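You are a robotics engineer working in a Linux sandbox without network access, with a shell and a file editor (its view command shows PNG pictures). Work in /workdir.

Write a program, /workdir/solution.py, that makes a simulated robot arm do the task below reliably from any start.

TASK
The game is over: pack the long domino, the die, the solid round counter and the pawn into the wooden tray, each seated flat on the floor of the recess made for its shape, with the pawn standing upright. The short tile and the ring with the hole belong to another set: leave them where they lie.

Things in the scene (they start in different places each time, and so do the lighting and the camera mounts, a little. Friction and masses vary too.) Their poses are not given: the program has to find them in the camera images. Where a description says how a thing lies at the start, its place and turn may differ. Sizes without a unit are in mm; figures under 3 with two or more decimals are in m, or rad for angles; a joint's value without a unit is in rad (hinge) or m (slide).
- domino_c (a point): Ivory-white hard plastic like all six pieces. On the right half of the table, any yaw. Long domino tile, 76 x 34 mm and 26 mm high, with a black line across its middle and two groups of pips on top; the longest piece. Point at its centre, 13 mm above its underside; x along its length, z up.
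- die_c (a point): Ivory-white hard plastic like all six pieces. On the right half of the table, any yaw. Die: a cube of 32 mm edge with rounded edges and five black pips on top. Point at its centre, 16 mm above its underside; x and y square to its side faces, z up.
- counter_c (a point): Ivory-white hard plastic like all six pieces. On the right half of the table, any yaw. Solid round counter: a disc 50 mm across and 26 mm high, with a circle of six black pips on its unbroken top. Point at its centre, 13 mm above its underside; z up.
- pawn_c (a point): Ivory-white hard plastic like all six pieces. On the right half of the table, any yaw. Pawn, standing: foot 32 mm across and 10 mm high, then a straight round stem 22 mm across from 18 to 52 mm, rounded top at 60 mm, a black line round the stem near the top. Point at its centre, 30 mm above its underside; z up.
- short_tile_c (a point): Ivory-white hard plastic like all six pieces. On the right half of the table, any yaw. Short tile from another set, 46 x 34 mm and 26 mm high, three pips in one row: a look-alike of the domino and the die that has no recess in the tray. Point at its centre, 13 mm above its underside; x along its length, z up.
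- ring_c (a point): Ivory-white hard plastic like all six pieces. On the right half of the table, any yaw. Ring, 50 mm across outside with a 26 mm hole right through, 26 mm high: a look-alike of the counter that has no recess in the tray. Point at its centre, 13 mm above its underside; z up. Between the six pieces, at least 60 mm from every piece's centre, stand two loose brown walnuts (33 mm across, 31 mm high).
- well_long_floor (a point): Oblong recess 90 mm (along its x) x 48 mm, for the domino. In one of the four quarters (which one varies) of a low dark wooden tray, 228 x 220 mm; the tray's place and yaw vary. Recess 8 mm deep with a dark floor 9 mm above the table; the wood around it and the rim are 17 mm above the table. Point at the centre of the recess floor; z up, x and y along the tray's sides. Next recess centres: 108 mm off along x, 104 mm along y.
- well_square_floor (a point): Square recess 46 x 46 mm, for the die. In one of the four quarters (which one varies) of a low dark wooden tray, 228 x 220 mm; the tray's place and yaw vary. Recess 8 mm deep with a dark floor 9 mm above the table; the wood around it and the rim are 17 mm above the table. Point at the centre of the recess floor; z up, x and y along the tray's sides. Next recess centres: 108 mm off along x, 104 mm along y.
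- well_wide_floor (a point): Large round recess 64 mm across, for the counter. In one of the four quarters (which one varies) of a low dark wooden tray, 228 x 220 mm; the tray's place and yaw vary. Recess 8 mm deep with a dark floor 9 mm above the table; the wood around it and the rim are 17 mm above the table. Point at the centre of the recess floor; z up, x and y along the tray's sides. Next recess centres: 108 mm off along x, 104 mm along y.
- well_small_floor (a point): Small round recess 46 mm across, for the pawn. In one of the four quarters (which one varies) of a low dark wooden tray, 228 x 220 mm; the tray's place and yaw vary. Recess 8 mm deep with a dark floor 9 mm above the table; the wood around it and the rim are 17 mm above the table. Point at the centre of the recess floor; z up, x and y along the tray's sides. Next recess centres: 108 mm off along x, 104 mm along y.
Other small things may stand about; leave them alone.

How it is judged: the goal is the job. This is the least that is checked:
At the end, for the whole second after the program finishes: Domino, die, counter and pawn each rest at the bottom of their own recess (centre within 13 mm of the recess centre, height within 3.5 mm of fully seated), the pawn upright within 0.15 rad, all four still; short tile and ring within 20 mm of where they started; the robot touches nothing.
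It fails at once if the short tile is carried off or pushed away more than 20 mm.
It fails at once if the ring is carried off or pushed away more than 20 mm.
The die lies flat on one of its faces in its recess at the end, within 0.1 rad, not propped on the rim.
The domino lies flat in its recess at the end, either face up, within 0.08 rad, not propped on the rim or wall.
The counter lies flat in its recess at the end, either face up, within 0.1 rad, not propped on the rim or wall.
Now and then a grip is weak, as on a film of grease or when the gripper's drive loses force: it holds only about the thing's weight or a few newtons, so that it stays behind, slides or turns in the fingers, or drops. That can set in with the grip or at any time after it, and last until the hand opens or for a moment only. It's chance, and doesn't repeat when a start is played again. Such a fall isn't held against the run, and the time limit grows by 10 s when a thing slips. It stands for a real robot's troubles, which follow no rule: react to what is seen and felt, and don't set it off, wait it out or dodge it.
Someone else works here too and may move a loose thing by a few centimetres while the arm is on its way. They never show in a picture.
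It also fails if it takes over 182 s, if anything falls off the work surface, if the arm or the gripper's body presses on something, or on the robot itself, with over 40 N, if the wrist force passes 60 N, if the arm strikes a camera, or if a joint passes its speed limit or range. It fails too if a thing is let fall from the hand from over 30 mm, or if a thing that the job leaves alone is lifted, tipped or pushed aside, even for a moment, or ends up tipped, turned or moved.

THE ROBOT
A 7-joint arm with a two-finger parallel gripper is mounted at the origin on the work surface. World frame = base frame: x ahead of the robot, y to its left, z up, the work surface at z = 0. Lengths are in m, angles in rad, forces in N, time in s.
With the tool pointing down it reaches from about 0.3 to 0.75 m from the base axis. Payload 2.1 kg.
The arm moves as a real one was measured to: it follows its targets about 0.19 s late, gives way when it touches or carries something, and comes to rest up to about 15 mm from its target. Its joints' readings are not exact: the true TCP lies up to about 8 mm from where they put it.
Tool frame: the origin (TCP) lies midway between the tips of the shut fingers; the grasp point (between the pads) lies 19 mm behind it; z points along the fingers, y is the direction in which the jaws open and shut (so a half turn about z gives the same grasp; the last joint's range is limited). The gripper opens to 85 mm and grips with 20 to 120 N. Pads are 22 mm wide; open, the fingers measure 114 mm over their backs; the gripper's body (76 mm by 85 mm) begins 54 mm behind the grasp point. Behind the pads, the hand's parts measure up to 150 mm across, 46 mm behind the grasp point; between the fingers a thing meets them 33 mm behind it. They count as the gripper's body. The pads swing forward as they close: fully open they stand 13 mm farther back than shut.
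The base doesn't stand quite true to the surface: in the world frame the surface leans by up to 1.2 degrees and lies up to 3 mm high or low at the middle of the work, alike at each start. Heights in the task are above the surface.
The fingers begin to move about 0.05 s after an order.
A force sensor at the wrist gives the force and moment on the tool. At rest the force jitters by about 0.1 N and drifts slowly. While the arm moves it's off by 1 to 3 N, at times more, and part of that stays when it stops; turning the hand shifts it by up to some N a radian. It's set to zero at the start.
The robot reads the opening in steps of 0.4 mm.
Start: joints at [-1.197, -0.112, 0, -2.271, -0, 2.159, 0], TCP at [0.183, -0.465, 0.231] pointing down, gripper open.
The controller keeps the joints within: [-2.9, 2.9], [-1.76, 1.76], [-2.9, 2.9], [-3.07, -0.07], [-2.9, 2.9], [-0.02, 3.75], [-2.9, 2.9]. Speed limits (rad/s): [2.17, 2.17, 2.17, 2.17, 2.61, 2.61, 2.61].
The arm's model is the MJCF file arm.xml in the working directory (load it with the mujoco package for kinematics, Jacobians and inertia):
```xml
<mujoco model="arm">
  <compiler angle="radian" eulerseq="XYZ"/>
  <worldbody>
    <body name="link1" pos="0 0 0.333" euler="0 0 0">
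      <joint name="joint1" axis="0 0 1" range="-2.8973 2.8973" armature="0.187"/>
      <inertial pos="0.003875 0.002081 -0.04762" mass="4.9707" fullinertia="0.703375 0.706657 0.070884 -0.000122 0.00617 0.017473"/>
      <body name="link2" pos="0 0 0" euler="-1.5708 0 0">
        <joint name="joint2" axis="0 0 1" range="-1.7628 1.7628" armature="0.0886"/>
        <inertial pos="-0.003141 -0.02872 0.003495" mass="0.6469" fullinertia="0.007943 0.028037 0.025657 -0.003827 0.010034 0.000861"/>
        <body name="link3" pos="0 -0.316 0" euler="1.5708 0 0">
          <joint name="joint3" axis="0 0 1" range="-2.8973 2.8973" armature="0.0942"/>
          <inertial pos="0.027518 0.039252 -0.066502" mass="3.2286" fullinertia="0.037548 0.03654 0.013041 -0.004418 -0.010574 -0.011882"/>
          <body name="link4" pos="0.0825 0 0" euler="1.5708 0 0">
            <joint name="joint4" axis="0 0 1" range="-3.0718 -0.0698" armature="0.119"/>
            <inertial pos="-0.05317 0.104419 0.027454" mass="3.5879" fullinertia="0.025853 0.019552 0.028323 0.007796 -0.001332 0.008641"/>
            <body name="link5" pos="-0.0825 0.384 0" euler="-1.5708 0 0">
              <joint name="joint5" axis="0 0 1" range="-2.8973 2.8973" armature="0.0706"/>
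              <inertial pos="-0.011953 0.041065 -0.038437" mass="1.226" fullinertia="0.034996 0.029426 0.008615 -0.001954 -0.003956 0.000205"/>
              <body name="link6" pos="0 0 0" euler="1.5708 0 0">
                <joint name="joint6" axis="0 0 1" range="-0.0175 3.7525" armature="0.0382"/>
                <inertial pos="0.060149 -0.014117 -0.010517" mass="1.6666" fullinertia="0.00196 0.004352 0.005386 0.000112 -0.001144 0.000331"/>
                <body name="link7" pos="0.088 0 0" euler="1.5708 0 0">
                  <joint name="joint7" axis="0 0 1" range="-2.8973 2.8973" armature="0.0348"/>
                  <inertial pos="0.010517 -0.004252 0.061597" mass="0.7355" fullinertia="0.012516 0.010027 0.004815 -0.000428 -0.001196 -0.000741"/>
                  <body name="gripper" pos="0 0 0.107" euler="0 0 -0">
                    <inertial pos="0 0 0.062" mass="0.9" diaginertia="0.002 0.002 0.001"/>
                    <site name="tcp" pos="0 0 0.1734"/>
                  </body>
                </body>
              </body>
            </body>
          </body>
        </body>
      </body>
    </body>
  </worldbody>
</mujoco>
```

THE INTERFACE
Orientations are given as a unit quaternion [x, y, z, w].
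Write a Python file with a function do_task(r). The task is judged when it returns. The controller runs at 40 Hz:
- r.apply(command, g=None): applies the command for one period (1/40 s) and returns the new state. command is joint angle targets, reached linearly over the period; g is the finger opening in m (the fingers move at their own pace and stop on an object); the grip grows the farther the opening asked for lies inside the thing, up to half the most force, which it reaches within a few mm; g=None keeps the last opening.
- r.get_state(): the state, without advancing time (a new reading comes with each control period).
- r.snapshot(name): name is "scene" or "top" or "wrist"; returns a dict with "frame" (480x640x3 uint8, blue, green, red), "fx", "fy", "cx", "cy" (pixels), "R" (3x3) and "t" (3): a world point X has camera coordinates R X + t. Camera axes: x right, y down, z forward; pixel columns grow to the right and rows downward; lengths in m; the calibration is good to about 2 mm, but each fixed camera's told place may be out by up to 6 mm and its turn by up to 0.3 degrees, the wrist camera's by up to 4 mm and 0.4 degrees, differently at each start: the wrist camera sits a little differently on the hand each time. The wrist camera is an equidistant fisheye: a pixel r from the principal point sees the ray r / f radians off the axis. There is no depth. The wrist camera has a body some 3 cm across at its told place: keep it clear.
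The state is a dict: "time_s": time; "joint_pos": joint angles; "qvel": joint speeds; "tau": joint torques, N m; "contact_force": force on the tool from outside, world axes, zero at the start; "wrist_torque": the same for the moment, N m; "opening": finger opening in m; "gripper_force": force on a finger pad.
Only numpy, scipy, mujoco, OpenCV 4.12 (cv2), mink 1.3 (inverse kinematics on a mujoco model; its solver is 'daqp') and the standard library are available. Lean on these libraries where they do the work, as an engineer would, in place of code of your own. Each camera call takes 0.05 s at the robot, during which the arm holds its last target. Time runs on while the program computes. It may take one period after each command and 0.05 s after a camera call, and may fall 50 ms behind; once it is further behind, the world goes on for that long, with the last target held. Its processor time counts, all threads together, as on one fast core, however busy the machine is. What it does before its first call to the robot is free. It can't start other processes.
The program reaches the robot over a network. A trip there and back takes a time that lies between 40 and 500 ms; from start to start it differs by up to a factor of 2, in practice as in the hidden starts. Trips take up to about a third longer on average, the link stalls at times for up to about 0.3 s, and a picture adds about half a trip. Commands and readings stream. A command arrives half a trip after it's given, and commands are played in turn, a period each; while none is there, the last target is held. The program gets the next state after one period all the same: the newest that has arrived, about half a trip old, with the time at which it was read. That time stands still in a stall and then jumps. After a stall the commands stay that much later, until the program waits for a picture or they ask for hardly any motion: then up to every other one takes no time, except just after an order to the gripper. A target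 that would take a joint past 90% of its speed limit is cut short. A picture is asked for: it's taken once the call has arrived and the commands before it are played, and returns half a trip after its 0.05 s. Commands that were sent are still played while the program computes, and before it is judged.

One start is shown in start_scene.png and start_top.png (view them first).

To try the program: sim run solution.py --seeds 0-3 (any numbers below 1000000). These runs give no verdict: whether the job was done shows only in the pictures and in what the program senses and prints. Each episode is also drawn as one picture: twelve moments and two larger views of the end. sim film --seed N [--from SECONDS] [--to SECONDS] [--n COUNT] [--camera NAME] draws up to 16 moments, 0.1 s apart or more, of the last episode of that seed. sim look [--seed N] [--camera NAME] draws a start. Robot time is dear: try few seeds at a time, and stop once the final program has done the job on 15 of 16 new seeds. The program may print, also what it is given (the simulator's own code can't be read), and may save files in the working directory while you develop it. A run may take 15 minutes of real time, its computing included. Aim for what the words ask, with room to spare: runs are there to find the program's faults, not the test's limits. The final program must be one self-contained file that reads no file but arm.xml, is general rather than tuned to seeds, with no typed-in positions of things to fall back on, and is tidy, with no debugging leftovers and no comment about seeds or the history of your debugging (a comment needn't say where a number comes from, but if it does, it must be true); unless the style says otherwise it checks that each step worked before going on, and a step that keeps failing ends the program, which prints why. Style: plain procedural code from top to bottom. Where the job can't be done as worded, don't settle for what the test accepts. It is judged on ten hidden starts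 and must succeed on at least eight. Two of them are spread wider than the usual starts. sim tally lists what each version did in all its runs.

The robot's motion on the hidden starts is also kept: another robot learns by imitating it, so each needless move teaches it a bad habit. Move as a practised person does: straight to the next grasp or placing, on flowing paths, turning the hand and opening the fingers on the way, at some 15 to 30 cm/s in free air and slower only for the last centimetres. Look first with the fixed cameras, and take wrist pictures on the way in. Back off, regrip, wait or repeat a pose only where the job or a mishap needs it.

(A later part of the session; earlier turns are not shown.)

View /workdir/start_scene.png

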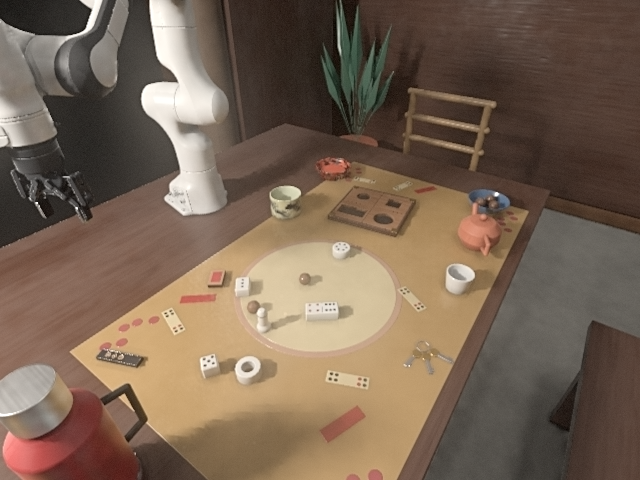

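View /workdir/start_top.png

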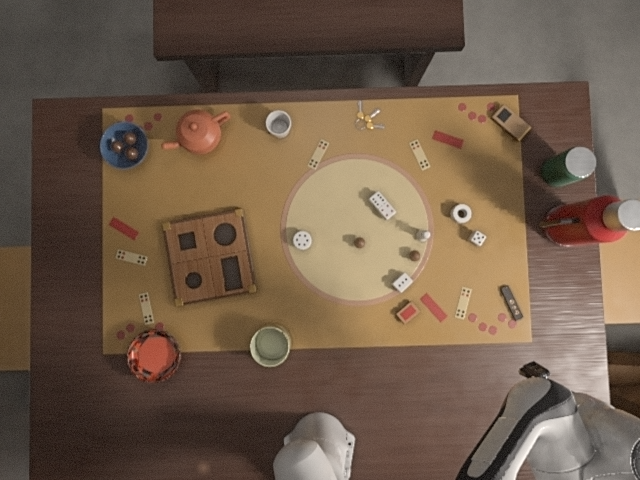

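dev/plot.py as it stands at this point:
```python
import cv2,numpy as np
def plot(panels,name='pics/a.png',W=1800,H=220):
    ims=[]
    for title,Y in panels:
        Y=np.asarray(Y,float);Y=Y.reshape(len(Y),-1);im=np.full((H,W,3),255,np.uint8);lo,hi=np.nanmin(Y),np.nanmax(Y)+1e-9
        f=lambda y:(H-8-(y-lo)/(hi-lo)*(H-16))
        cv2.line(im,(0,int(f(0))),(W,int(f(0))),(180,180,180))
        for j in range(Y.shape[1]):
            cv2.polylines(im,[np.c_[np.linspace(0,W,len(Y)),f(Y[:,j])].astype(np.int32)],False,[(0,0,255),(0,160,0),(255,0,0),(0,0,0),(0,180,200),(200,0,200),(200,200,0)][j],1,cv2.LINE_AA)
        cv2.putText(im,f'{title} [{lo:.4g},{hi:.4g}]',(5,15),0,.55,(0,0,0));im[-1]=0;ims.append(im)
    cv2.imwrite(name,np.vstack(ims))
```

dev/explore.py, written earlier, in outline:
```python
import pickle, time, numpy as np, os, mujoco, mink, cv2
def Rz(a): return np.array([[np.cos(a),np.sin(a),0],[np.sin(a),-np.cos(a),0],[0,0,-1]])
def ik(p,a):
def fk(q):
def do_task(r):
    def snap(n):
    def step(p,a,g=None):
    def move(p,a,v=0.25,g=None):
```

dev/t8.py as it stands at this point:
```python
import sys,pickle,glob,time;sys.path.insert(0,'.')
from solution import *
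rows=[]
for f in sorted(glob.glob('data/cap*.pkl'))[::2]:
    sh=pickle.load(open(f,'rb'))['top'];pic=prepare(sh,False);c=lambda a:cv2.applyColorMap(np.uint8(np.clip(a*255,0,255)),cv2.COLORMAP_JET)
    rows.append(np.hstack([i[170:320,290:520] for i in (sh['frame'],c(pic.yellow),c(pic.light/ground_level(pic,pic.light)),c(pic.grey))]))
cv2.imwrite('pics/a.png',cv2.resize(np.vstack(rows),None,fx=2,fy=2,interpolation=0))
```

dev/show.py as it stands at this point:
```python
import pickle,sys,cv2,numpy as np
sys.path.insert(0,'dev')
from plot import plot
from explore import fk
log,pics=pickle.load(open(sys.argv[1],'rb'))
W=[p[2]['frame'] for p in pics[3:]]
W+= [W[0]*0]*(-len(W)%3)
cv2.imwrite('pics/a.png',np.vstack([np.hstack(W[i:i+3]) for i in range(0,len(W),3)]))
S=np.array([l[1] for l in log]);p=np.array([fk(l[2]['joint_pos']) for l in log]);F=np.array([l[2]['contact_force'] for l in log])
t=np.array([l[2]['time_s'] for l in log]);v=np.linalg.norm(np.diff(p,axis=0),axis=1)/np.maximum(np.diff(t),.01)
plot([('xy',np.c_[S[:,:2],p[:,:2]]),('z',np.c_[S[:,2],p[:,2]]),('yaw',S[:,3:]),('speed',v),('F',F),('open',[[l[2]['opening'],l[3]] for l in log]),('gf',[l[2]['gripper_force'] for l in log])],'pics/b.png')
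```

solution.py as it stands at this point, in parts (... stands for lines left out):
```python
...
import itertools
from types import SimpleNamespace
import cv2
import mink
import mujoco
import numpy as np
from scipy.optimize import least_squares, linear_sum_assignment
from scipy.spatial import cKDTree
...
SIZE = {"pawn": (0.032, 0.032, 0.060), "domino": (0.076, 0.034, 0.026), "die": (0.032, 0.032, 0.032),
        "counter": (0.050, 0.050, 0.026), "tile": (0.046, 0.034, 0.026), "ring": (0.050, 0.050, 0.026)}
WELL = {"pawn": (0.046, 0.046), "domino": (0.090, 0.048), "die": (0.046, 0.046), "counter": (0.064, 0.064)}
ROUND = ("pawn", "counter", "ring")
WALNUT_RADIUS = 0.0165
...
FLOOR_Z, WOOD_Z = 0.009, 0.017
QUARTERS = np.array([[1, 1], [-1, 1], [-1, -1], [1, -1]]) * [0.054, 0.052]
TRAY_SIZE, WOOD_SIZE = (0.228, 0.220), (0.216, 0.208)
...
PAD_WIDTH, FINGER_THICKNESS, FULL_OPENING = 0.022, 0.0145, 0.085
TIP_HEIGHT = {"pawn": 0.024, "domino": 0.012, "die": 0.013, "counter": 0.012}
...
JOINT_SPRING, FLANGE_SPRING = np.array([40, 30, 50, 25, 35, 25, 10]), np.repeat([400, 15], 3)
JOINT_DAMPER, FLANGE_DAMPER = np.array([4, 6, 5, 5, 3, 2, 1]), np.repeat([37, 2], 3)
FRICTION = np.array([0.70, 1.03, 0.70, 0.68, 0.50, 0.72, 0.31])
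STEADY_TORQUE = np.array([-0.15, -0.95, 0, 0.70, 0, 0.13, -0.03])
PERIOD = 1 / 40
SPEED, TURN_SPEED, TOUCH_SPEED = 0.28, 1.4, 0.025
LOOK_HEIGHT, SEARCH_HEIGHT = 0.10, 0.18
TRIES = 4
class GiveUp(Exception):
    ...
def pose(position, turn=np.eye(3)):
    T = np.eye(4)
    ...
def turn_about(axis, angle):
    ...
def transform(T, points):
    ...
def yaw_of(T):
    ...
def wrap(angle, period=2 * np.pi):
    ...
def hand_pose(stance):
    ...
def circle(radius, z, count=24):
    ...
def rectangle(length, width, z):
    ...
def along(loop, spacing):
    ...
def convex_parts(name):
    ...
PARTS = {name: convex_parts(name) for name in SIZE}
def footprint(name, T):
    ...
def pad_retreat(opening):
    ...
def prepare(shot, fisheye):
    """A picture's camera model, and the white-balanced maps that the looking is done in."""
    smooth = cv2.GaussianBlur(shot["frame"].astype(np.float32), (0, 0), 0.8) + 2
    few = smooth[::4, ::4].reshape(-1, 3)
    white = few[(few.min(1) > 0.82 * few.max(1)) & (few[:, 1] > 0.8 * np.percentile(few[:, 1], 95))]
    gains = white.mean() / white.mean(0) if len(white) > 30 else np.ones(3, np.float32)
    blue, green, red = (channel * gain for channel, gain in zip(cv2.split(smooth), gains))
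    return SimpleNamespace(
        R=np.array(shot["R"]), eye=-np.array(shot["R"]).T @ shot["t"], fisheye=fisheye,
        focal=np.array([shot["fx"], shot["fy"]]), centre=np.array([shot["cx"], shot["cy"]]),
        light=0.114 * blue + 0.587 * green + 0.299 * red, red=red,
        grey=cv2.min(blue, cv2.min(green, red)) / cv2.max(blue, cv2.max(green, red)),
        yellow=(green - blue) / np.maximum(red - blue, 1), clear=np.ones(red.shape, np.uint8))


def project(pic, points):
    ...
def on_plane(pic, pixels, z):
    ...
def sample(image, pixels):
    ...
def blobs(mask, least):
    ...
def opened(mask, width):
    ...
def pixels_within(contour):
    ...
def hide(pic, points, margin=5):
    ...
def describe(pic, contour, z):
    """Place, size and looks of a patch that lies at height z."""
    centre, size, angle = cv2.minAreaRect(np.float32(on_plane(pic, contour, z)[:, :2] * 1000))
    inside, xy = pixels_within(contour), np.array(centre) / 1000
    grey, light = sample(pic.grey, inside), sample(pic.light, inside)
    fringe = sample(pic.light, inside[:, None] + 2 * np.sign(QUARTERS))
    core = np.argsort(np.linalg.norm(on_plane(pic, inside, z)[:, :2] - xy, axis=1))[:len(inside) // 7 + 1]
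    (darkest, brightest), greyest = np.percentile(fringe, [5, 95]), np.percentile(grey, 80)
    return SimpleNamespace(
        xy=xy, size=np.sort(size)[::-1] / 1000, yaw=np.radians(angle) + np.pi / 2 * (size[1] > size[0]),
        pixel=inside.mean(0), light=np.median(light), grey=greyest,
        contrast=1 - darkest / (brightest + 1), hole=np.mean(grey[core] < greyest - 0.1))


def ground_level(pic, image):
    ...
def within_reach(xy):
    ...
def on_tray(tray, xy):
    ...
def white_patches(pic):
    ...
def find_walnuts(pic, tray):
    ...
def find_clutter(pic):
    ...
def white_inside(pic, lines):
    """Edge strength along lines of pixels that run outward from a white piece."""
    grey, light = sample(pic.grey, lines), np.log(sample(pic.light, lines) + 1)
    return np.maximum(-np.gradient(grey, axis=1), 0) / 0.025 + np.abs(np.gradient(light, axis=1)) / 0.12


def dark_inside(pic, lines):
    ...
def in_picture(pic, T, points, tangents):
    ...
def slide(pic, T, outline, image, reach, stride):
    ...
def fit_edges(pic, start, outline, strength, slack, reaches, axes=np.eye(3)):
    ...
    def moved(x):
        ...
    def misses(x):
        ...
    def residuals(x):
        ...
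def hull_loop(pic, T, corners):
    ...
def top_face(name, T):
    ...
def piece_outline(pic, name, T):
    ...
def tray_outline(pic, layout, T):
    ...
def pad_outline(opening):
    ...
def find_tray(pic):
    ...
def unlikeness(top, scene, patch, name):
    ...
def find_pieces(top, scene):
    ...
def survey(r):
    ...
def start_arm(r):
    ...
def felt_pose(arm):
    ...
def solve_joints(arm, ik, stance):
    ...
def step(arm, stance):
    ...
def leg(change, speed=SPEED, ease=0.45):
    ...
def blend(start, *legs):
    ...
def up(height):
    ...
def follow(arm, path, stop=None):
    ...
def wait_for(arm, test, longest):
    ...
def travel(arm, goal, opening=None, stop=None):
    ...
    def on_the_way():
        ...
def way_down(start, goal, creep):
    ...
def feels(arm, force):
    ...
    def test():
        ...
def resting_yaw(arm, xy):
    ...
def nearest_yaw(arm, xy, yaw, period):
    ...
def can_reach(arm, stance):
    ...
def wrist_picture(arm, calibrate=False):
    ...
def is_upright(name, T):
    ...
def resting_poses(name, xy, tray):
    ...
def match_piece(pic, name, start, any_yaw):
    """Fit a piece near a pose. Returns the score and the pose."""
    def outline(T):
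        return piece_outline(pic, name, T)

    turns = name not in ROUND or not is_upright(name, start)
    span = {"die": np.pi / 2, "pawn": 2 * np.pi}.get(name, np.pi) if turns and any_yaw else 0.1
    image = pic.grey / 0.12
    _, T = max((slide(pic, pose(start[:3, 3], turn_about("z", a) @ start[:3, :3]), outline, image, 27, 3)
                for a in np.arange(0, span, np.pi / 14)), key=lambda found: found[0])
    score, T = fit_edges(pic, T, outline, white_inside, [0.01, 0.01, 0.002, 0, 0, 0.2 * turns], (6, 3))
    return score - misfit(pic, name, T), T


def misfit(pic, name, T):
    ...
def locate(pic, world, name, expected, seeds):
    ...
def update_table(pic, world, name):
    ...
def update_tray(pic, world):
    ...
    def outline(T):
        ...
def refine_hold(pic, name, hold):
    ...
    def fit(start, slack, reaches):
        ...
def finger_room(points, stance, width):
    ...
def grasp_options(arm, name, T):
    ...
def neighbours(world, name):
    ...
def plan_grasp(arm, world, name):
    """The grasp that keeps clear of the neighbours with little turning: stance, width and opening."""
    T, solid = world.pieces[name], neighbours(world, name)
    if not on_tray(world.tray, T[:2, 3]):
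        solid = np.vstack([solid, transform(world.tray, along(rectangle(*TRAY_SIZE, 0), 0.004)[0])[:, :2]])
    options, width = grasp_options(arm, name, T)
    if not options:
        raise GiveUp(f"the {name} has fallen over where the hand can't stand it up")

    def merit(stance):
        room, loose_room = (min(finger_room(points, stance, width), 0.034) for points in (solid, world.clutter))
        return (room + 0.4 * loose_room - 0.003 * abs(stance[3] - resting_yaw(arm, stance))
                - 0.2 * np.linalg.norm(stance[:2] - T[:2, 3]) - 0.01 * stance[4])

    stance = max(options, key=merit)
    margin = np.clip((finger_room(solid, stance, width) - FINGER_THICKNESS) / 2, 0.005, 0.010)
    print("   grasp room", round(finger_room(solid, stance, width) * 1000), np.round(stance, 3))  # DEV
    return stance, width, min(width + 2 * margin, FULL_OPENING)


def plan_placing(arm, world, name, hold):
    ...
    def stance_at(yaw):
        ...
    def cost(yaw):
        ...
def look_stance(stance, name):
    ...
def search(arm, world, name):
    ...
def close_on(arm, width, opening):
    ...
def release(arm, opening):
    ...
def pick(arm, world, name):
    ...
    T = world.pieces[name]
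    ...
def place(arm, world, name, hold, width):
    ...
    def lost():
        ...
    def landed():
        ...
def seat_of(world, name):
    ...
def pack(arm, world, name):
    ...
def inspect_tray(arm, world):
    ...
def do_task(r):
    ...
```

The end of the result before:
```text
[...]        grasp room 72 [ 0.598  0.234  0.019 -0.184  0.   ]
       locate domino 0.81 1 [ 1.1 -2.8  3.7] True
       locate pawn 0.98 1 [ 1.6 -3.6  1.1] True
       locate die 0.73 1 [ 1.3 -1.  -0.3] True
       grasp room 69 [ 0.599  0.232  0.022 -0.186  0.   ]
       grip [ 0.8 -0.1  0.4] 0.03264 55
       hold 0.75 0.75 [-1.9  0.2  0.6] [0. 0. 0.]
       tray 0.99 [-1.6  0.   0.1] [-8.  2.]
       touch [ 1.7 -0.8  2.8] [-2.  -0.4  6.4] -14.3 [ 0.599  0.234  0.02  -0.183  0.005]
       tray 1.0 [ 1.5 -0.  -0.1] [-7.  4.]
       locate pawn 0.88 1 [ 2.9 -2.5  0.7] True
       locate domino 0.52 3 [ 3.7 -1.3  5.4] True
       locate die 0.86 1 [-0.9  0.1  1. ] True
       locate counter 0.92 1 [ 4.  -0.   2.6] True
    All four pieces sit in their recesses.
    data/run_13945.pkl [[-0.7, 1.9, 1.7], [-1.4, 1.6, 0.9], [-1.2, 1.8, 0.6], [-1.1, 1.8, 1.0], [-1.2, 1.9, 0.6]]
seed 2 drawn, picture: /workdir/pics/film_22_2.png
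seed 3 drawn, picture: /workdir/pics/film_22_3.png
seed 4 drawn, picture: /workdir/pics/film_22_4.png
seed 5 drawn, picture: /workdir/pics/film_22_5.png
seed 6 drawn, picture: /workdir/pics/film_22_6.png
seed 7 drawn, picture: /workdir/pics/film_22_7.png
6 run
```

```bash
cd /workdir; cat > dev/replay.py <<'E'
"""Replay the pictures of a run through the vision code."""
import sys,pickle,glob,time,io,contextlib;sys.path.insert(0,'.')
import solution as S
from solution import *
def replay(f):
    log,pics=pickle.load(open(f,'rb'));d={p[0]:p[2] for p in pics[:3]};d['s']=pics[0][3]
    r=SimpleNamespace(snapshot=lambda n:d[n],get_state=lambda:d['s']);arm=start_arm(r);w=survey(r)
    for n,k,sh,s in pics[3:]:
        if n!='wrist':continue
        d['wrist']=sh;d['s']=s;held=s['gripper_force']>5;high=log[k-1][1][2]>.16
        pic=wrist_picture(arm,not held and not high);pic.frame=sh['frame'];pic.opening=s['opening']
        yield ('held' if held else 'high' if high else 'pick'),pic,w
def draw(pic,name,T,size=130,z=3):
    im=cv2.resize(pic.frame,None,fx=z,fy=z,interpolation=cv2.INTER_CUBIC)
    for u in project(pic,transform(T,piece_outline(pic,name,T)[0])): cv2.circle(im,tuple(np.int32(u*z+(z-1)/2+.5)),1,(255,0,0),-1)
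    c=project(pic,T[None,:3,3])[0]*z;return cv2.getRectSubPix(im,(size*z,size*z),tuple(c))
E
cat > dev/t9.py <<'E'
from replay import *
ims=[]
for f in ('11811','11815','11814','13945'):
  n=0
  for kind,pic,w in replay(f'data/run_{f}.pkl'):
    if kind=='pick':
        name=min(w.pieces,key=lambda n:np.linalg.norm(w.pieces[n][:2,3]-pic.hand[:2,3]))
        if on_tray(w.tray,pic.hand[:2,3]):continue
        update_table(pic,w,name)
        if name in('domino','die'):ims.append(draw(pic,name,w.pieces[name],160))
    if kind=='high' and n==0:
        n=1;update_tray(pic,w)
        for name in('domino','die'):
          sc,T=match_piece(pic,name,seat_of(w,name),False);print('>>',name,sc,misfit(pic,name,T),(T-seat_of(w,name))[:3,3]*1000);ims.append(draw(pic,name,T,160))
cv2.imwrite('pics/a.png',np.vstack([np.hstack(ims[i:i+4]) for i in range(0,16,4)]))
import pickle
from plot import plot
log,pics=pickle.load(open('data/run_13909.pkl','rb'));from explore import fk
log=log[380:1150]
plot([('z',[[l[1][2],fk(l[2]['joint_pos'])[2]] for l in log]),('open',[[l[2]['opening'],l[3]] for l in log]),('gf',[l[2]['gripper_force'] for l in log]),('F',[l[2]['contact_force'] for l in log])],'pics/b.png')
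E
python dev/t9.py | grep '>>'
```

View /workdir/pics/a.png

View /workdir/pics/b.png

```text
>> domino 0.263757836282923 0.20224719101123595 [-4.80680761 -3.29910139 -0.8498429 ]
>> die 0.7782401442527771 0.0 [ 0.72857795 -0.36868399  0.63008467]
>> domino 0.07385099838288983 0.33707865168539325 [-14.38448491   7.51422279   0.89571917]
>> die 0.5746317505836487 0.0 [ 2.09998754 -3.57247067 -0.22970817]
>> domino 0.6851851940155029 0.0 [ 2.14880633 -1.10151965  3.90926784]
>> die 0.7042739391326904 0.0 [ 1.39530601 -3.82396391 -0.16496462]
>> domino 0.27129181449332934 0.15730337078651685 [-14.656049    -2.53729083   0.43518439]
>> die 0.8704760074615479 0.0 [-0.62416768 -0.00508092  0.61353342]
```

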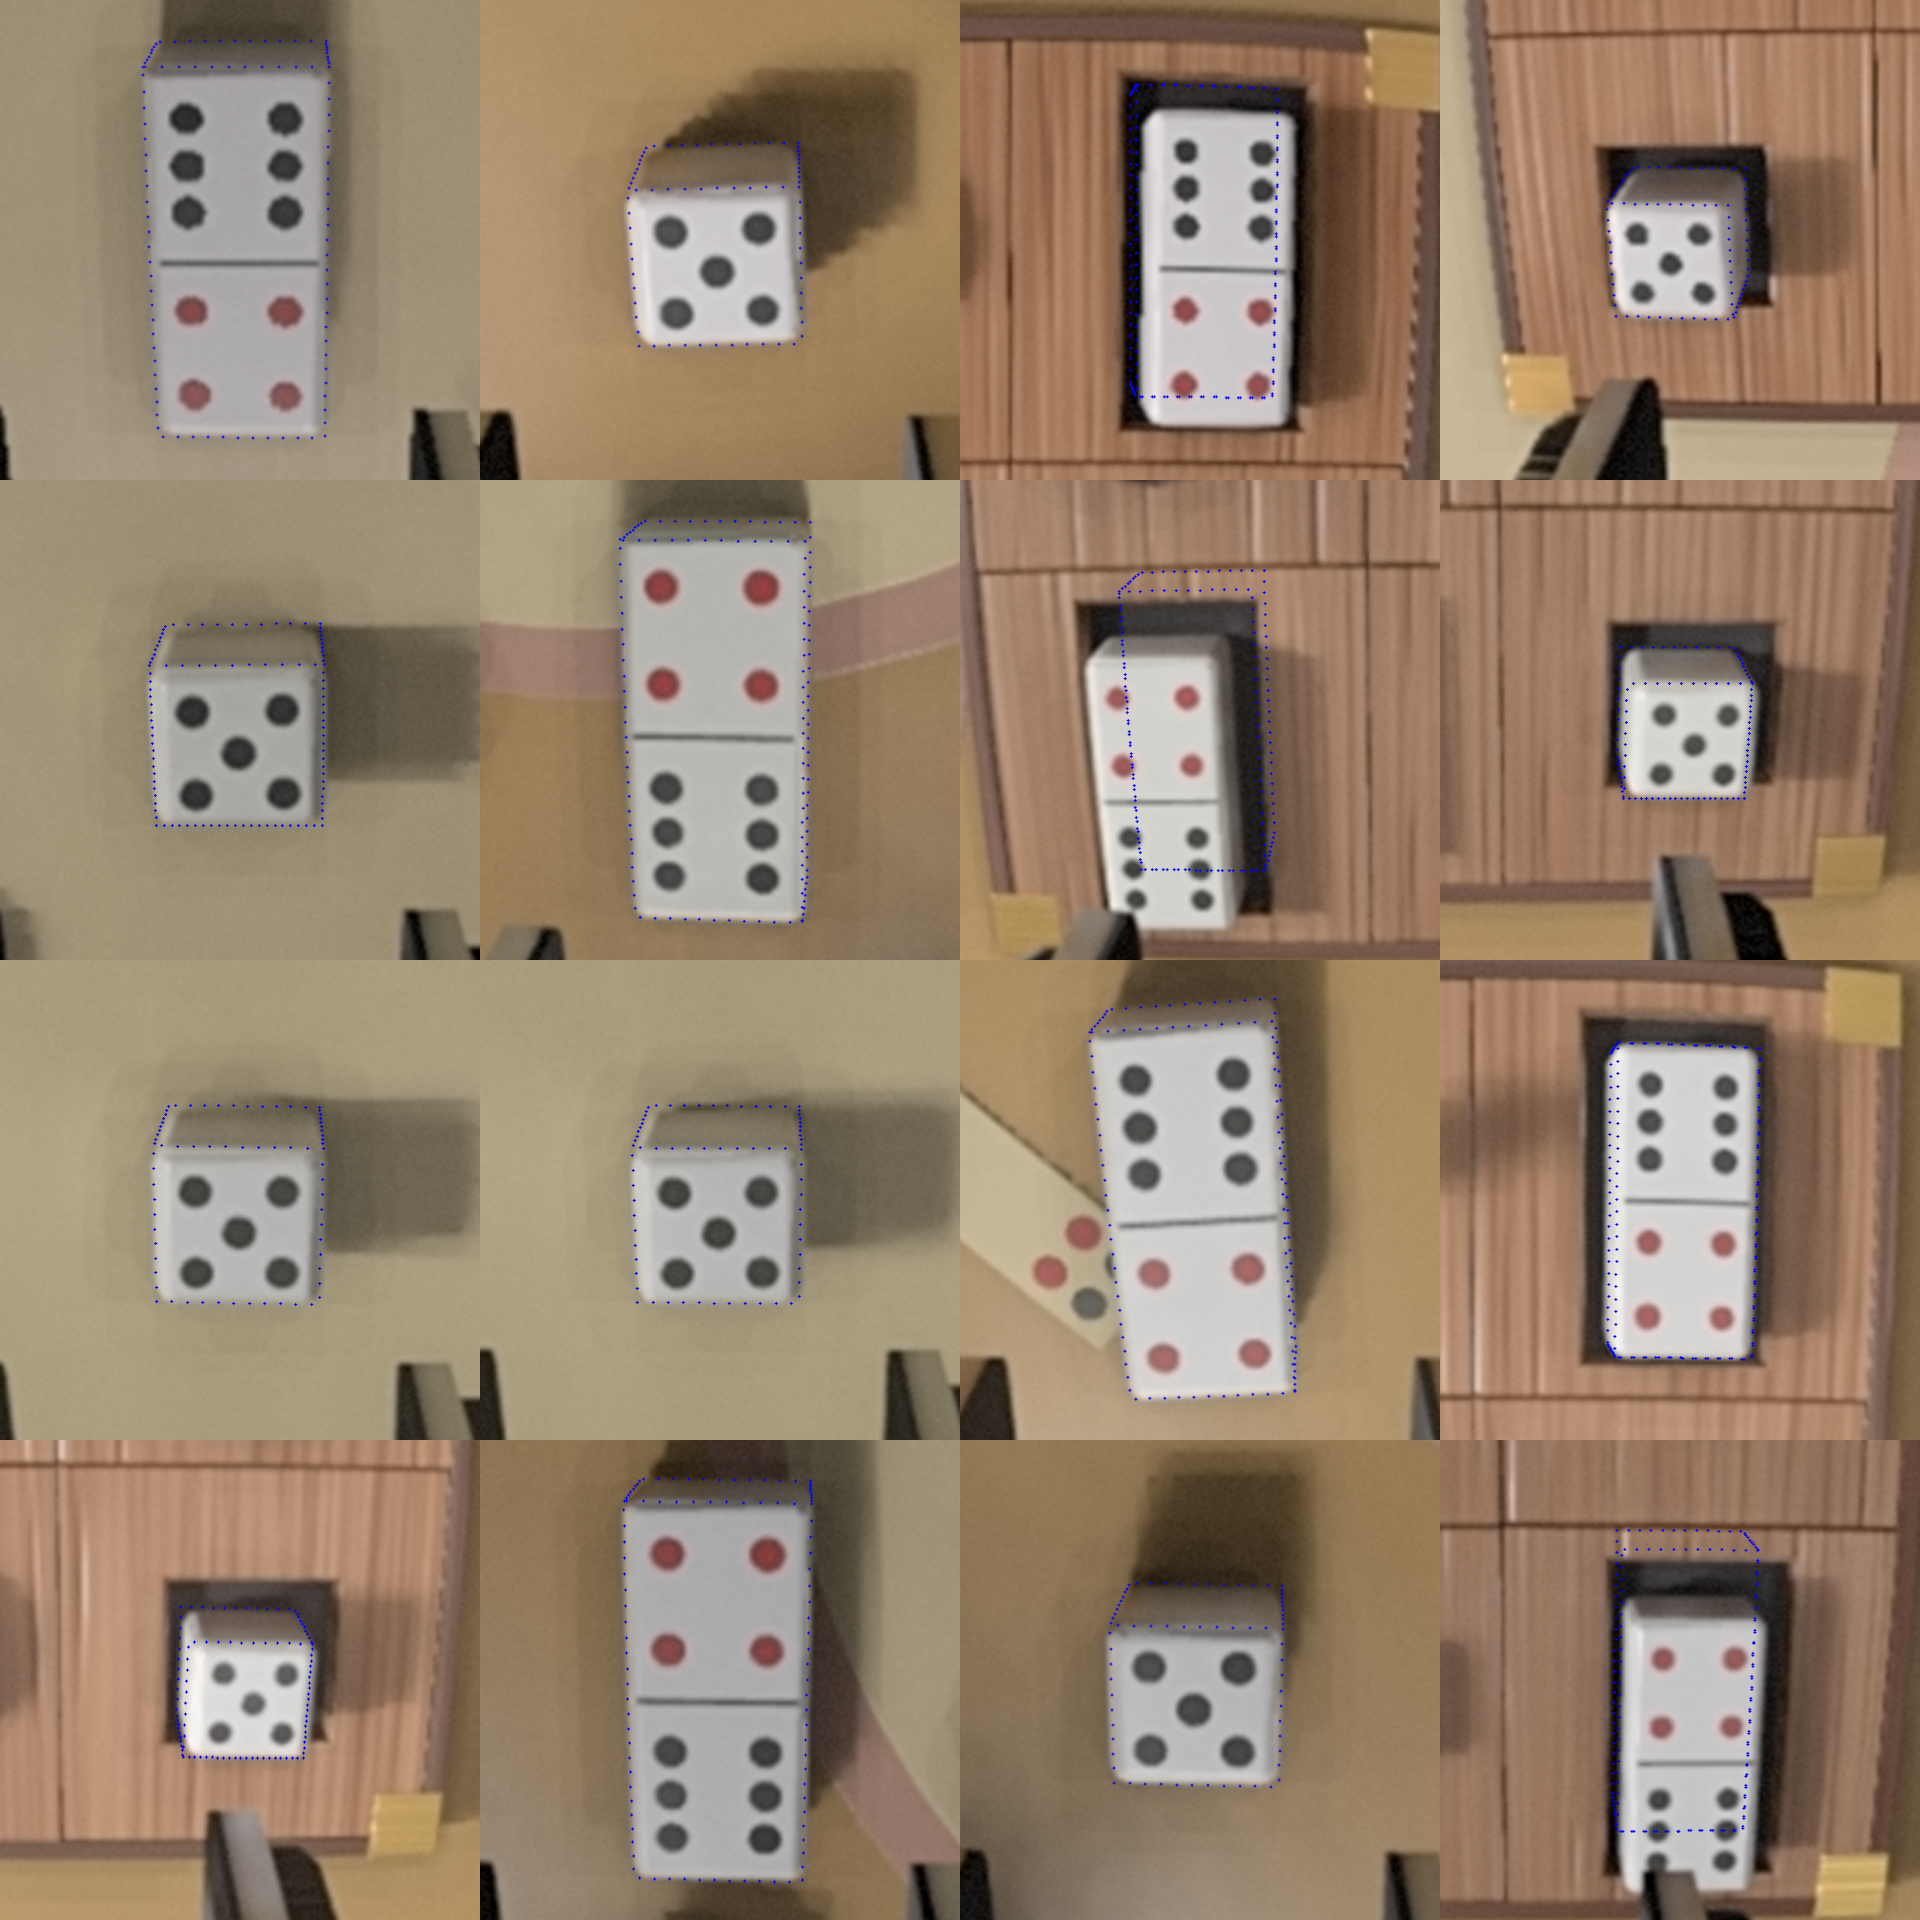

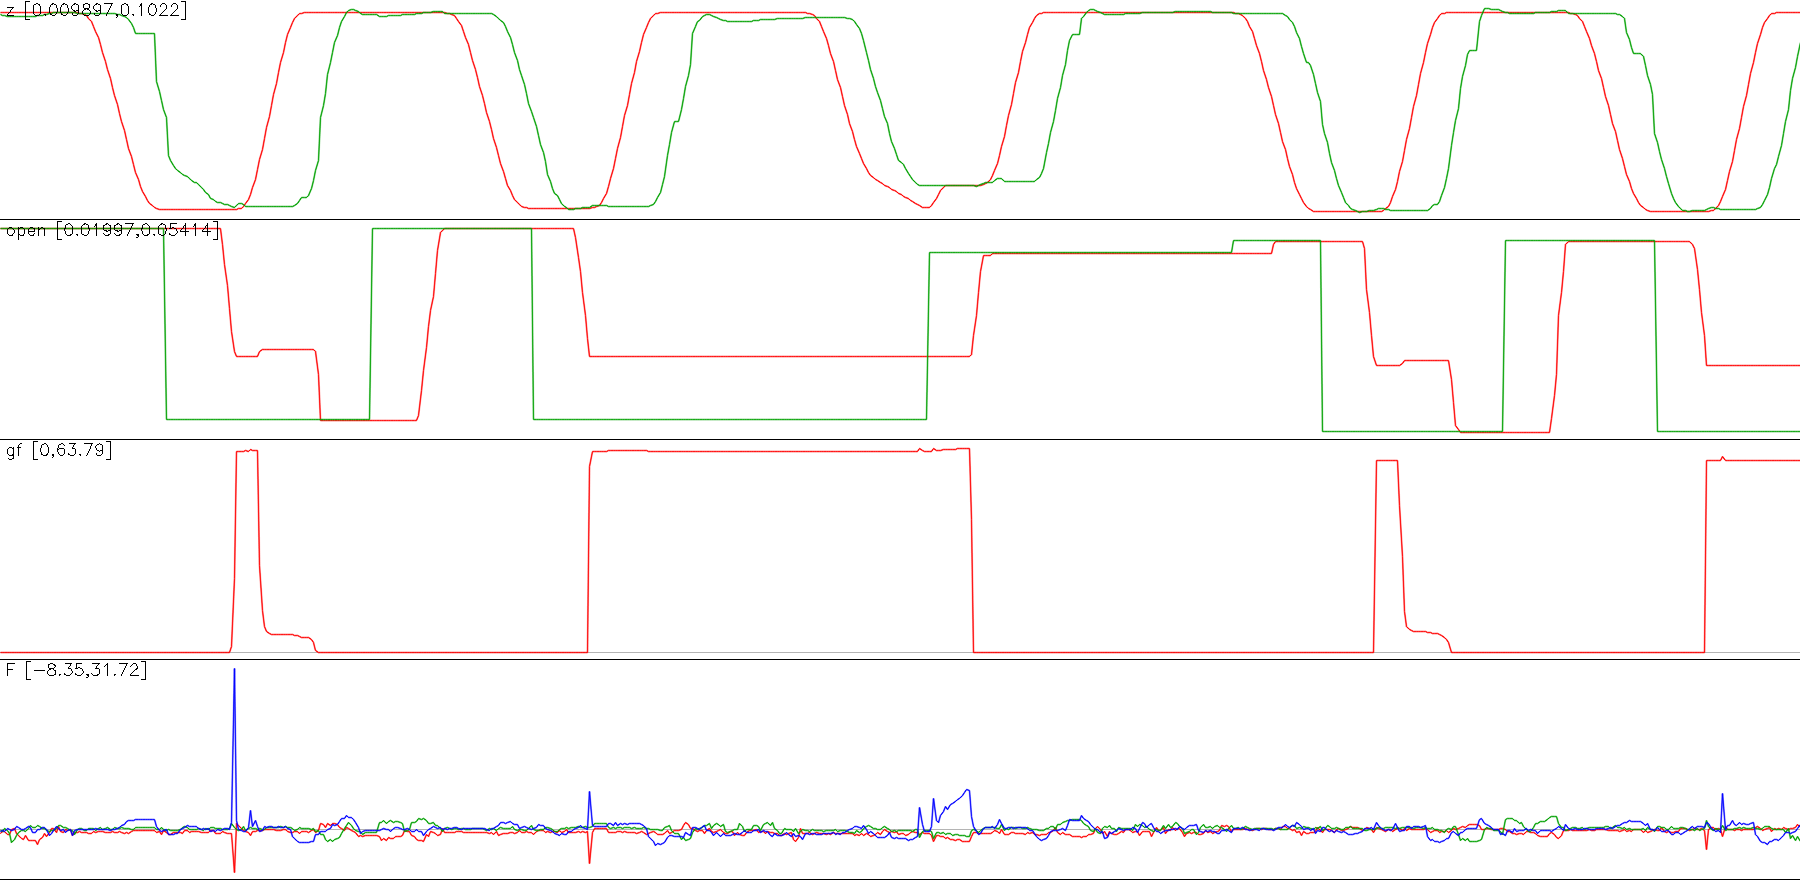

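```bash
cd /workdir; cat > dev/ground.py <<'E'
import re,sys,numpy as np
sys.path.insert(0,'.')
from solution import *
W={'pawn':.022,'domino':.034,'die':.032,'counter':.05};rows=[];wells=[];fin={n:[] for n in W};E=[];G=[]
for f in sys.argv[1:]:
  for l in open(f):
    w=l.split();nums=[float(x) for x in re.findall(r'-?\d+\.?\d*(?:e[-+]\d+)?',l)]
    if w and w[0] in W:name=w[0]
    if 'grasp room' in l:g=nums[1:]
    if w and w[0]=='grip':gz=nums[2];G.append(nums[:3])
    if w and w[0]=='hold':h=nums[2:5]
    if w and w[0]=='touch':
        E.append(nums[:2])
        if g[1]<.1 and abs(h[2])<1 and g[4]==0: rows.append((name,g[0],g[1],(g[2]-TIP_HEIGHT[name]+pad_retreat(W[name]))*1000,nums[2]))
        wells.append((nums[7],nums[8],(nums[9]-TIP_HEIGHT[name]+pad_retreat(W[name])-FLOOR_Z)*1000-gz+h[2]*-1))
A=np.array([[1,r[1]-.5,r[2]] for r in rows]+[[1,w[0]-.5,w[1]] for w in wells]);b=np.array([r[3]-r[4] for r in rows]+[w[2] for w in wells])
for s in (slice(len(rows)),slice(len(rows),None),slice(None)):
    x=np.linalg.lstsq(A[s],b[s],rcond=None)[0];print(x,np.std(A[s]@x-b[s]))
for n in W:print(n,np.round([r[4] for r in rows if r[0]==n],1))
print('track',np.mean(E,0),np.std(E,0),np.mean(G,0))
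E
python dev/ground.py dev/out1.txt
python - <<'E'
s=open('solution.py').read()
s=s.replace('''    return SimpleNamespace(
        R=np''','''    light = 0.114 * blue + 0.587 * green + 0.299 * red
    grey = cv2.min(blue, cv2.min(green, red)) / cv2.max(blue, cv2.max(green, red))
    return SimpleNamespace(
        R=np''')
s=s.replace('''        light=0.114 * blue + 0.587 * green + 0.299 * red, red=red,
        grey=cv2.min(blue, cv2.min(green, red)) / cv2.max(blue, cv2.max(green, red)),
''','''        light=light, red=red, grey=grey, white=np.minimum(grey, 0.42 + light / 280),
''')
s=s.replace('''    grey, light = sample(pic.grey, lines), np.log(sample(pic.light, lines) + 1)
    return np.maximum(-np.gradient(grey, axis=1), 0) / 0.025 + np.abs(np.gradient(light, axis=1)) / 0.12''','''    white, light = sample(pic.white, lines), np.log(sample(pic.light, lines) + 60)
    return np.maximum(-np.gradient(white, axis=1), 0) / 0.025 + np.abs(np.gradient(light, axis=1)) / 0.085''')
s=s.replace("image = pic.grey / 0.12","image = pic.white / 0.12")
open('solution.py','w').write(s)
E
cat > dev/t9.py <<'E'
from replay import *
import collections
ims=[];Z=collections.defaultdict(list)
for f in ('9665','9663','11811','11815','11814','11812','13909','13945'):
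  n=0
  for kind,pic,w in replay(f'data/run_{f}.pkl'):
    if n:break
    if kind=='pick':
        name=min(w.pieces,key=lambda n:np.linalg.norm(w.pieces[n][:2,3]-pic.hand[:2,3]))
        update_table(pic,w,name);T=w.pieces[name]
        sc,T2=fit_edges(pic,T,lambda T:piece_outline(pic,name,T),white_inside,[.01,.01,.02,0,0,0],(3,3));Z[name].append(((T2[2,3]-SIZE[name][2]/2)*1000-(1.2-11*(T[0,3]-.5)-2*T[1,3]),sc))
    if kind=='held':
        wd=pic.opening+.001;hold=pose([0,0,TIP_HEIGHT[name]-pad_retreat(wd)-SIZE[name][2]/2],np.diag([1,-1,-1]))
        sc,T=fit_edges(pic,pic.hand@hold,lambda T:piece_outline(pic,name,T),white_inside,[.004,.001,.004,0,0,0],(10,5,3),pic.hand[:3,:3]);print('>> held',name,round(sc,2),(np.linalg.inv(pic.hand)@T-hold)[:3,3]*1000)
        if f in('11815','13909','13945'):ims.append(draw(pic,name,T,230,2))
    if kind=='high':
        n=1;update_tray(pic,w)
        for name in WELL:
          sc,T=match_piece(pic,name,seat_of(w,name),False);print('>>',name,round(sc,2),np.round((T-seat_of(w,name))[:3,3]*1000,1))
cv2.imwrite('pics/a.png',np.vstack([np.hstack(ims[i:i+4]) for i in range(0,12,4)]))
for n in Z:print('>> z',n,np.round(Z[n],2).T)
E
python dev/t9.py | grep -v '^   ' | sort -s -k2,3
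```

View /workdir/pics/a.png

```text
[ 0.71829234 -9.2529973  -6.73678576] 1.3956259155060142
[ 0.82113066 -9.00498325 -0.674147  ] 0.834157269688338
[  1.49199368 -11.03571112  -3.72780326] 1.1573787980647765
pawn [-2.2 -7.4 -0.2  0.5 -4.7 -0.3]
domino [1.6 0.6 2.4 1. ]
die [-2.2 -1.5 -2.1 -2.1 -3.4]
counter [-0.4  1.4 -0.9 -1.4  0.7]
track [ 0.76071429 -0.78928571] [0.54794374 0.66404566] [ 1.         -0.01612903  0.98709677]
 [  0.77   0.77   0.78   0.67   0.73   0.8    0.79   0.81   0.75   0.65]]
 [ 0.81  0.93  0.91  0.97  0.88  0.85  0.89  0.88  0.84]]
 [ 0.96  0.85  0.99  0.95  0.9   0.93  0.9   0.91]]
 [ 0.98  0.7   0.81  0.89  0.85  0.76  0.66  0.72]]
>> counter 0.92 [ 3.8 -1.3  1.1]
>> counter 0.94 [ 0.6 -0.9  0.8]
>> counter 0.95 [ 2.4 -1.3  0.5]
>> counter 0.97 [ 1.1 -1.3  1.5]
>> counter 0.97 [ 0.5 -1.6  1.1]
>> counter 0.98 [ 0.5 -1.2  1.5]
>> counter 0.98 [ 3.9 -0.6  0.6]
>> counter 1.0 [ 1.8 -1.5  0.6]
>> die 0.72 [ 0.5 -2.1  0.4]
>> die 0.75 [ 2.1 -2.7 -0.1]
>> die 0.85 [ 1.5 -3.2  0.1]
>> die 0.86 [ 3.9 -1.8  0.1]
>> die 0.87 [-0.  -1.3  0.5]
>> die 0.89 [ 1.1 -0.6  0. ]
>> die 0.94 [-0.3 -0.3 -0.1]
>> die 0.95 [-0.  -1.9 -0.8]
>> domino 0.61 [ 3.3 -2.8  1.4]
>> domino 0.75 [1.3 0.9 3.7]
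>> domino 0.77 [ 2.4 -1.7  2.5]
>> domino 0.83 [ 2.9 -1.3  2.3]
>> domino 0.85 [ 2.2 -1.3  2.4]
>> domino 0.86 [ 1.8 -0.9  0.8]
>> domino 0.9 [ 3.4 -1.1  2.6]
>> domino 0.93 [3.1 0.2 2.9]
>> held counter 0.86 [ 0.83704716 -0.04060144  1.39642328]
>> held counter 0.72 [-2.06919178  0.57249606 -0.59944953]
>> held counter 0.85 [-2.15912449  0.69881543 -0.96896844]
>> held counter 0.84 [-3.66274013  0.14831055 -1.09365077]
>> held counter 0.89 [-2.84593222  0.75183329  1.18045744]
>> held counter 0.87 [-1.9286684   0.64840819 -1.03959538]
>> held counter 0.79 [-1.69048936  0.63695561  0.706603  ]
>> held counter 0.89 [-2.98675798  0.71944842  1.85727684]
>> held die 0.67 [0.71429552 0.45056577 2.38798276]
>> held die 0.68 [-0.04550983  0.49954228  2.04837013]
>> held die 0.73 [-0.05818744  0.6675445   1.32816274]
>> held die 0.73 [-0.05524982  0.39527753  2.69229502]
>> held die 0.77 [-1.35279627  0.23452366  2.06924374]
>> held die 0.62 [0.28252425 0.03290758 1.04143965]
>> held die 0.67 [-0.79727663  0.0999865   0.56240213]
>> held die 0.74 [0.36989062 0.49647809 1.21615894]
>> held domino 0.55 [ 0.62162843 -0.52770006 -0.40671488]
>> held domino 0.84 [ 0.4643639  -0.00085677  0.42549247]
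>> held domino 0.79 [-1.29400107 -0.0880617   1.23854449]
>> held domino 0.82 [-2.34727777  0.11207456 -2.94345481]
>> held domino 0.73 [-3.29825504  0.16207578  1.04799179]
>> held domino 0.79 [-1.75074765  0.03319909  1.13772255]
>> held domino 0.77 [-2.72787585  0.09201621 -0.12259407]
>> held domino 0.83 [-2.37118306  0.19751058  3.82880247]
>> held pawn 0.83 [-3.91773043  1.07590382 -2.57383875]
>> held pawn 0.8 [-3.27984517  0.75570199 -1.54020166]
>> held pawn 0.62 [-1.17835947  0.92353305 -0.84383037]
>> held pawn 0.33 [-1.06324522  0.68005824 -0.94769196]
>> held pawn 0.64 [-1.93058193  0.54953186 -0.67988258]
>> held pawn 0.68 [-1.8594277   0.60830876  2.46287977]
>> held pawn 0.7 [-3.85435379  0.72744309 -1.9034946 ]
>> held pawn 0.52 [-1.45832365  0.86295252 -1.05100936]
>> pawn 0.95 [-0.2 -2.6  0.4]
>> pawn 0.96 [ 1.9 -1.6 -0.2]
>> pawn 0.96 [ 1.1 -3.4 -0.5]
>> pawn 0.98 [ 2.1 -1.7 -0.3]
>> pawn 1.0 [-0.4 -4.  -0.1]
>> pawn 1.0 [ 0.7 -0.8 -0.7]
>> pawn 1.0 [ 1.2 -2.  -0.4]
>> pawn 1.0 [ 2.7 -1.8  0. ]
>> z counter [[ 1.24 -3.5  -0.76 -1.56 -2.92 -2.82  0.47 -1.61]
>> z die [[  0.96  -2.09  -1.8   -3.16  -2.46 -11.35  -4.38  -8.19  -7.78  -3.6 ]
>> z domino [[ 0.33 -4.58  1.64  1.37  1.92  2.72 -1.35  0.47  4.37]
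>> z pawn [[-6.97 -5.9  -4.55 -4.02 -8.91 -6.64 -9.65 -8.58]
```

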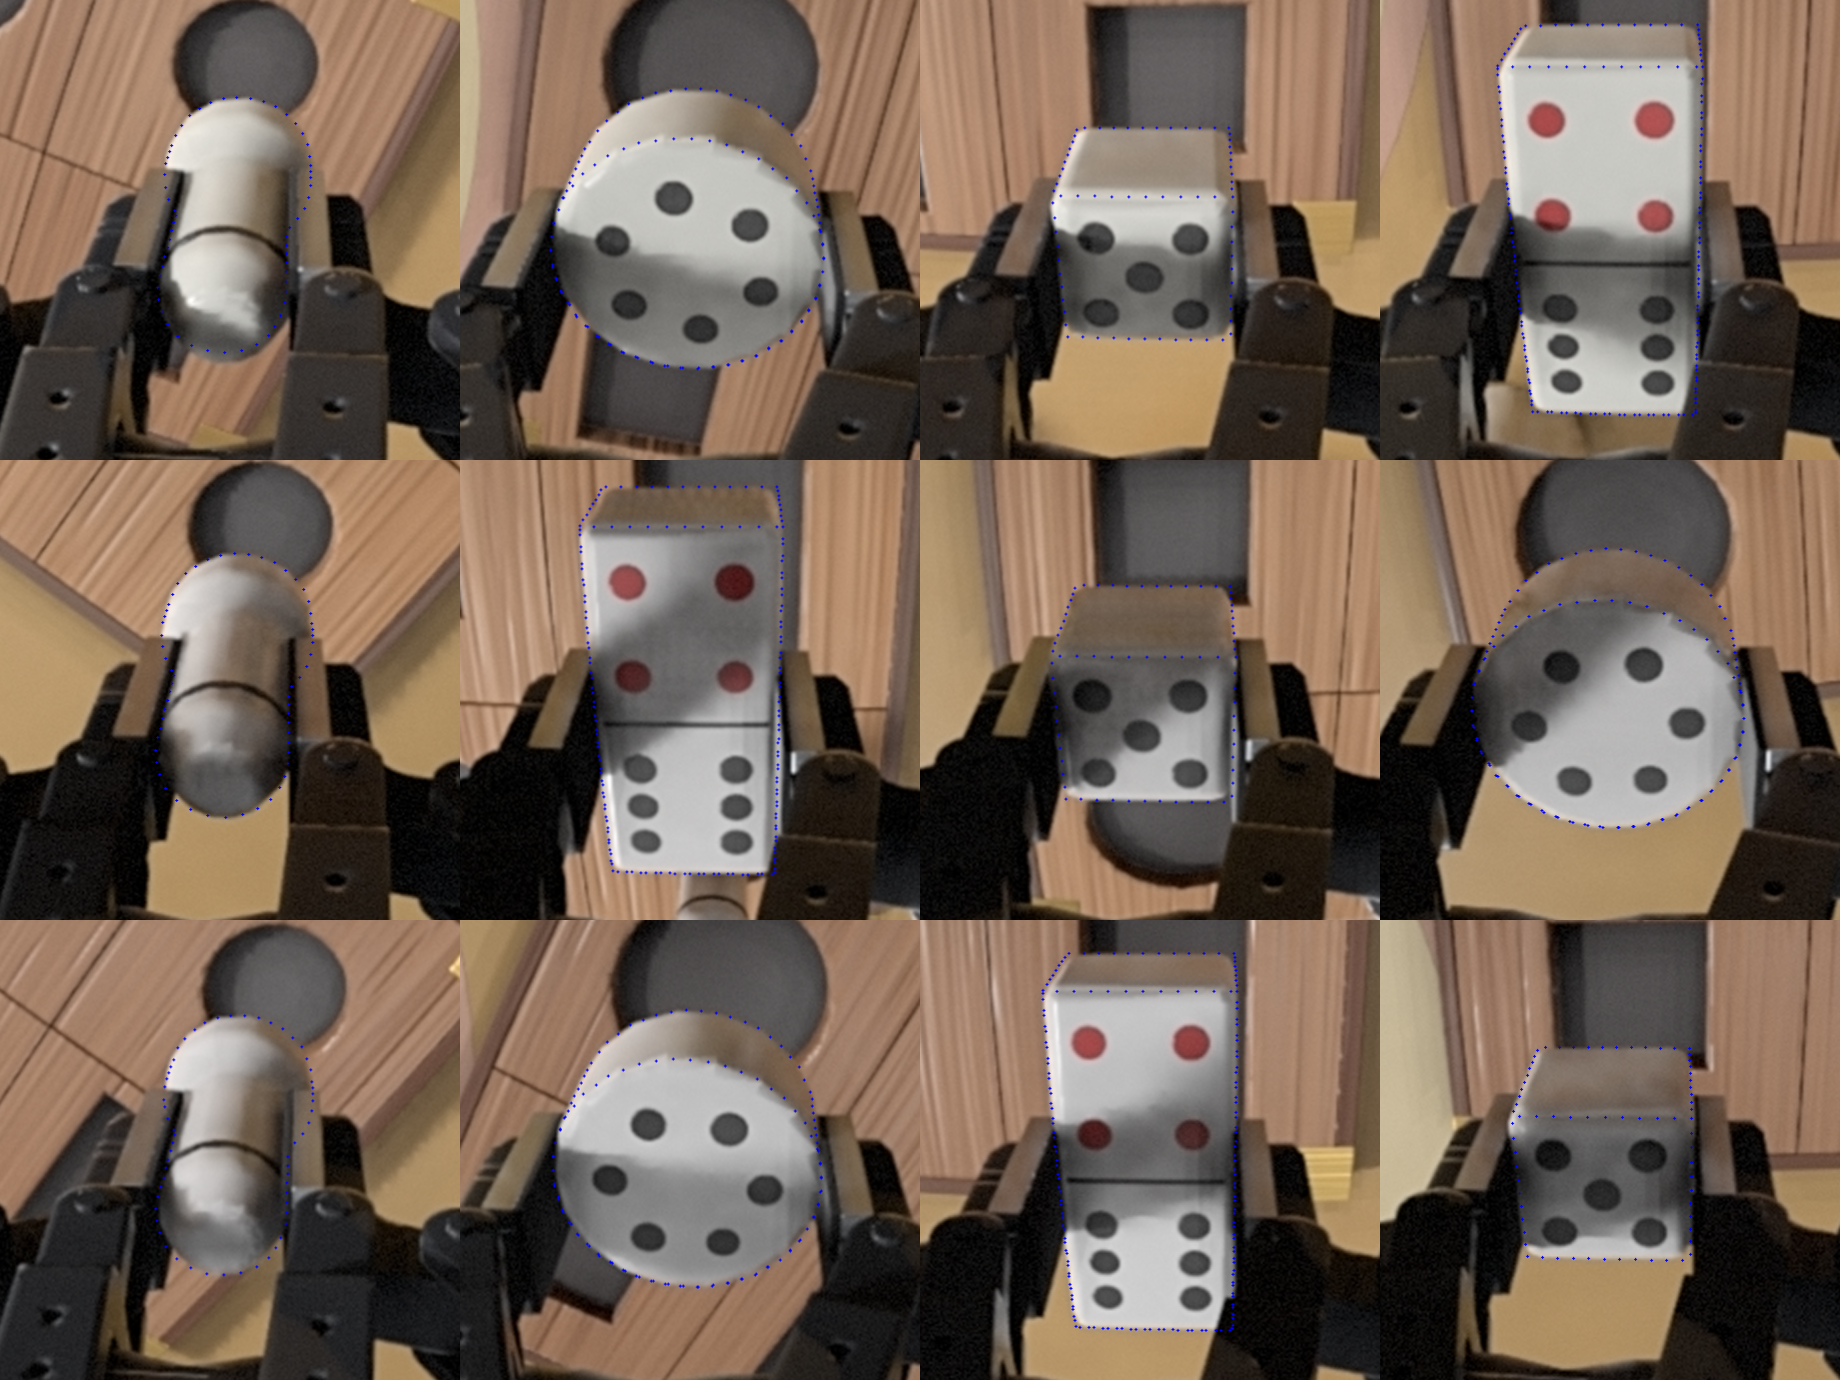

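```bash
cd /workdir; cat > dev/trim.py <<'E'
import pickle,glob,sys,numpy as np
sys.path.insert(0,'dev')
from explore import fk
np.set_printoptions(precision=2,suppress=True,linewidth=160)
R={0:[],1:[]}
for f in sys.argv[1:]:
    log,pics=pickle.load(open(f,'rb'))
    for n,k,sh,s in pics[3:]:
        if n!='wrist' or log[k-1][1][2]>.16:continue
        st=log[k-1][1];a=np.arctan2(st[1],st[0]);B=np.array([[np.cos(a),np.sin(a),0],[-np.sin(a),np.cos(a),0],[0,0,1]])
        e0=B@(fk(s['joint_pos'])-st[:3]);held=s['gripper_force']>5
        for j in range(k+30,len(log)):
            if (fk(log[j][2]['joint_pos'])[2]<(.04 if held else .03)):break
        j+=3
        R[int(held)].append(np.r_[e0,(B@(fk(log[j][2]['joint_pos'])-log[j][1][:3]))[:2],log[j][2]['joint_pos'][2]-log[j][4][2]]*1000)
for h in R:
    A=np.array(R[h]);print(h,A.mean(0),A.std(0),[np.corrcoef(A[:,i],A[:,3+i])[0,1] for i in(0,1)],np.abs(A).max(0))
E
python dev/trim.py data/run_*.pkl
```

```text
0 [ 0.23  0.25 -0.18 -0.95  0.26 -1.12] [0.37 0.76 0.43 0.67 0.49 1.11] [np.float64(0.6403200392342482), np.float64(0.38244770747076284)] [0.97 3.2  1.12 2.86 1.4  4.26]
1 [-0.14 -0.77 -1.33 -0.92 -0.97 -1.47] [0.36 0.57 0.65 0.64 0.61 1.14] [np.float64(0.635488299248364), np.float64(0.46960192221830444)] [1.06 2.15 2.71 1.84 2.42 4.36]
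```

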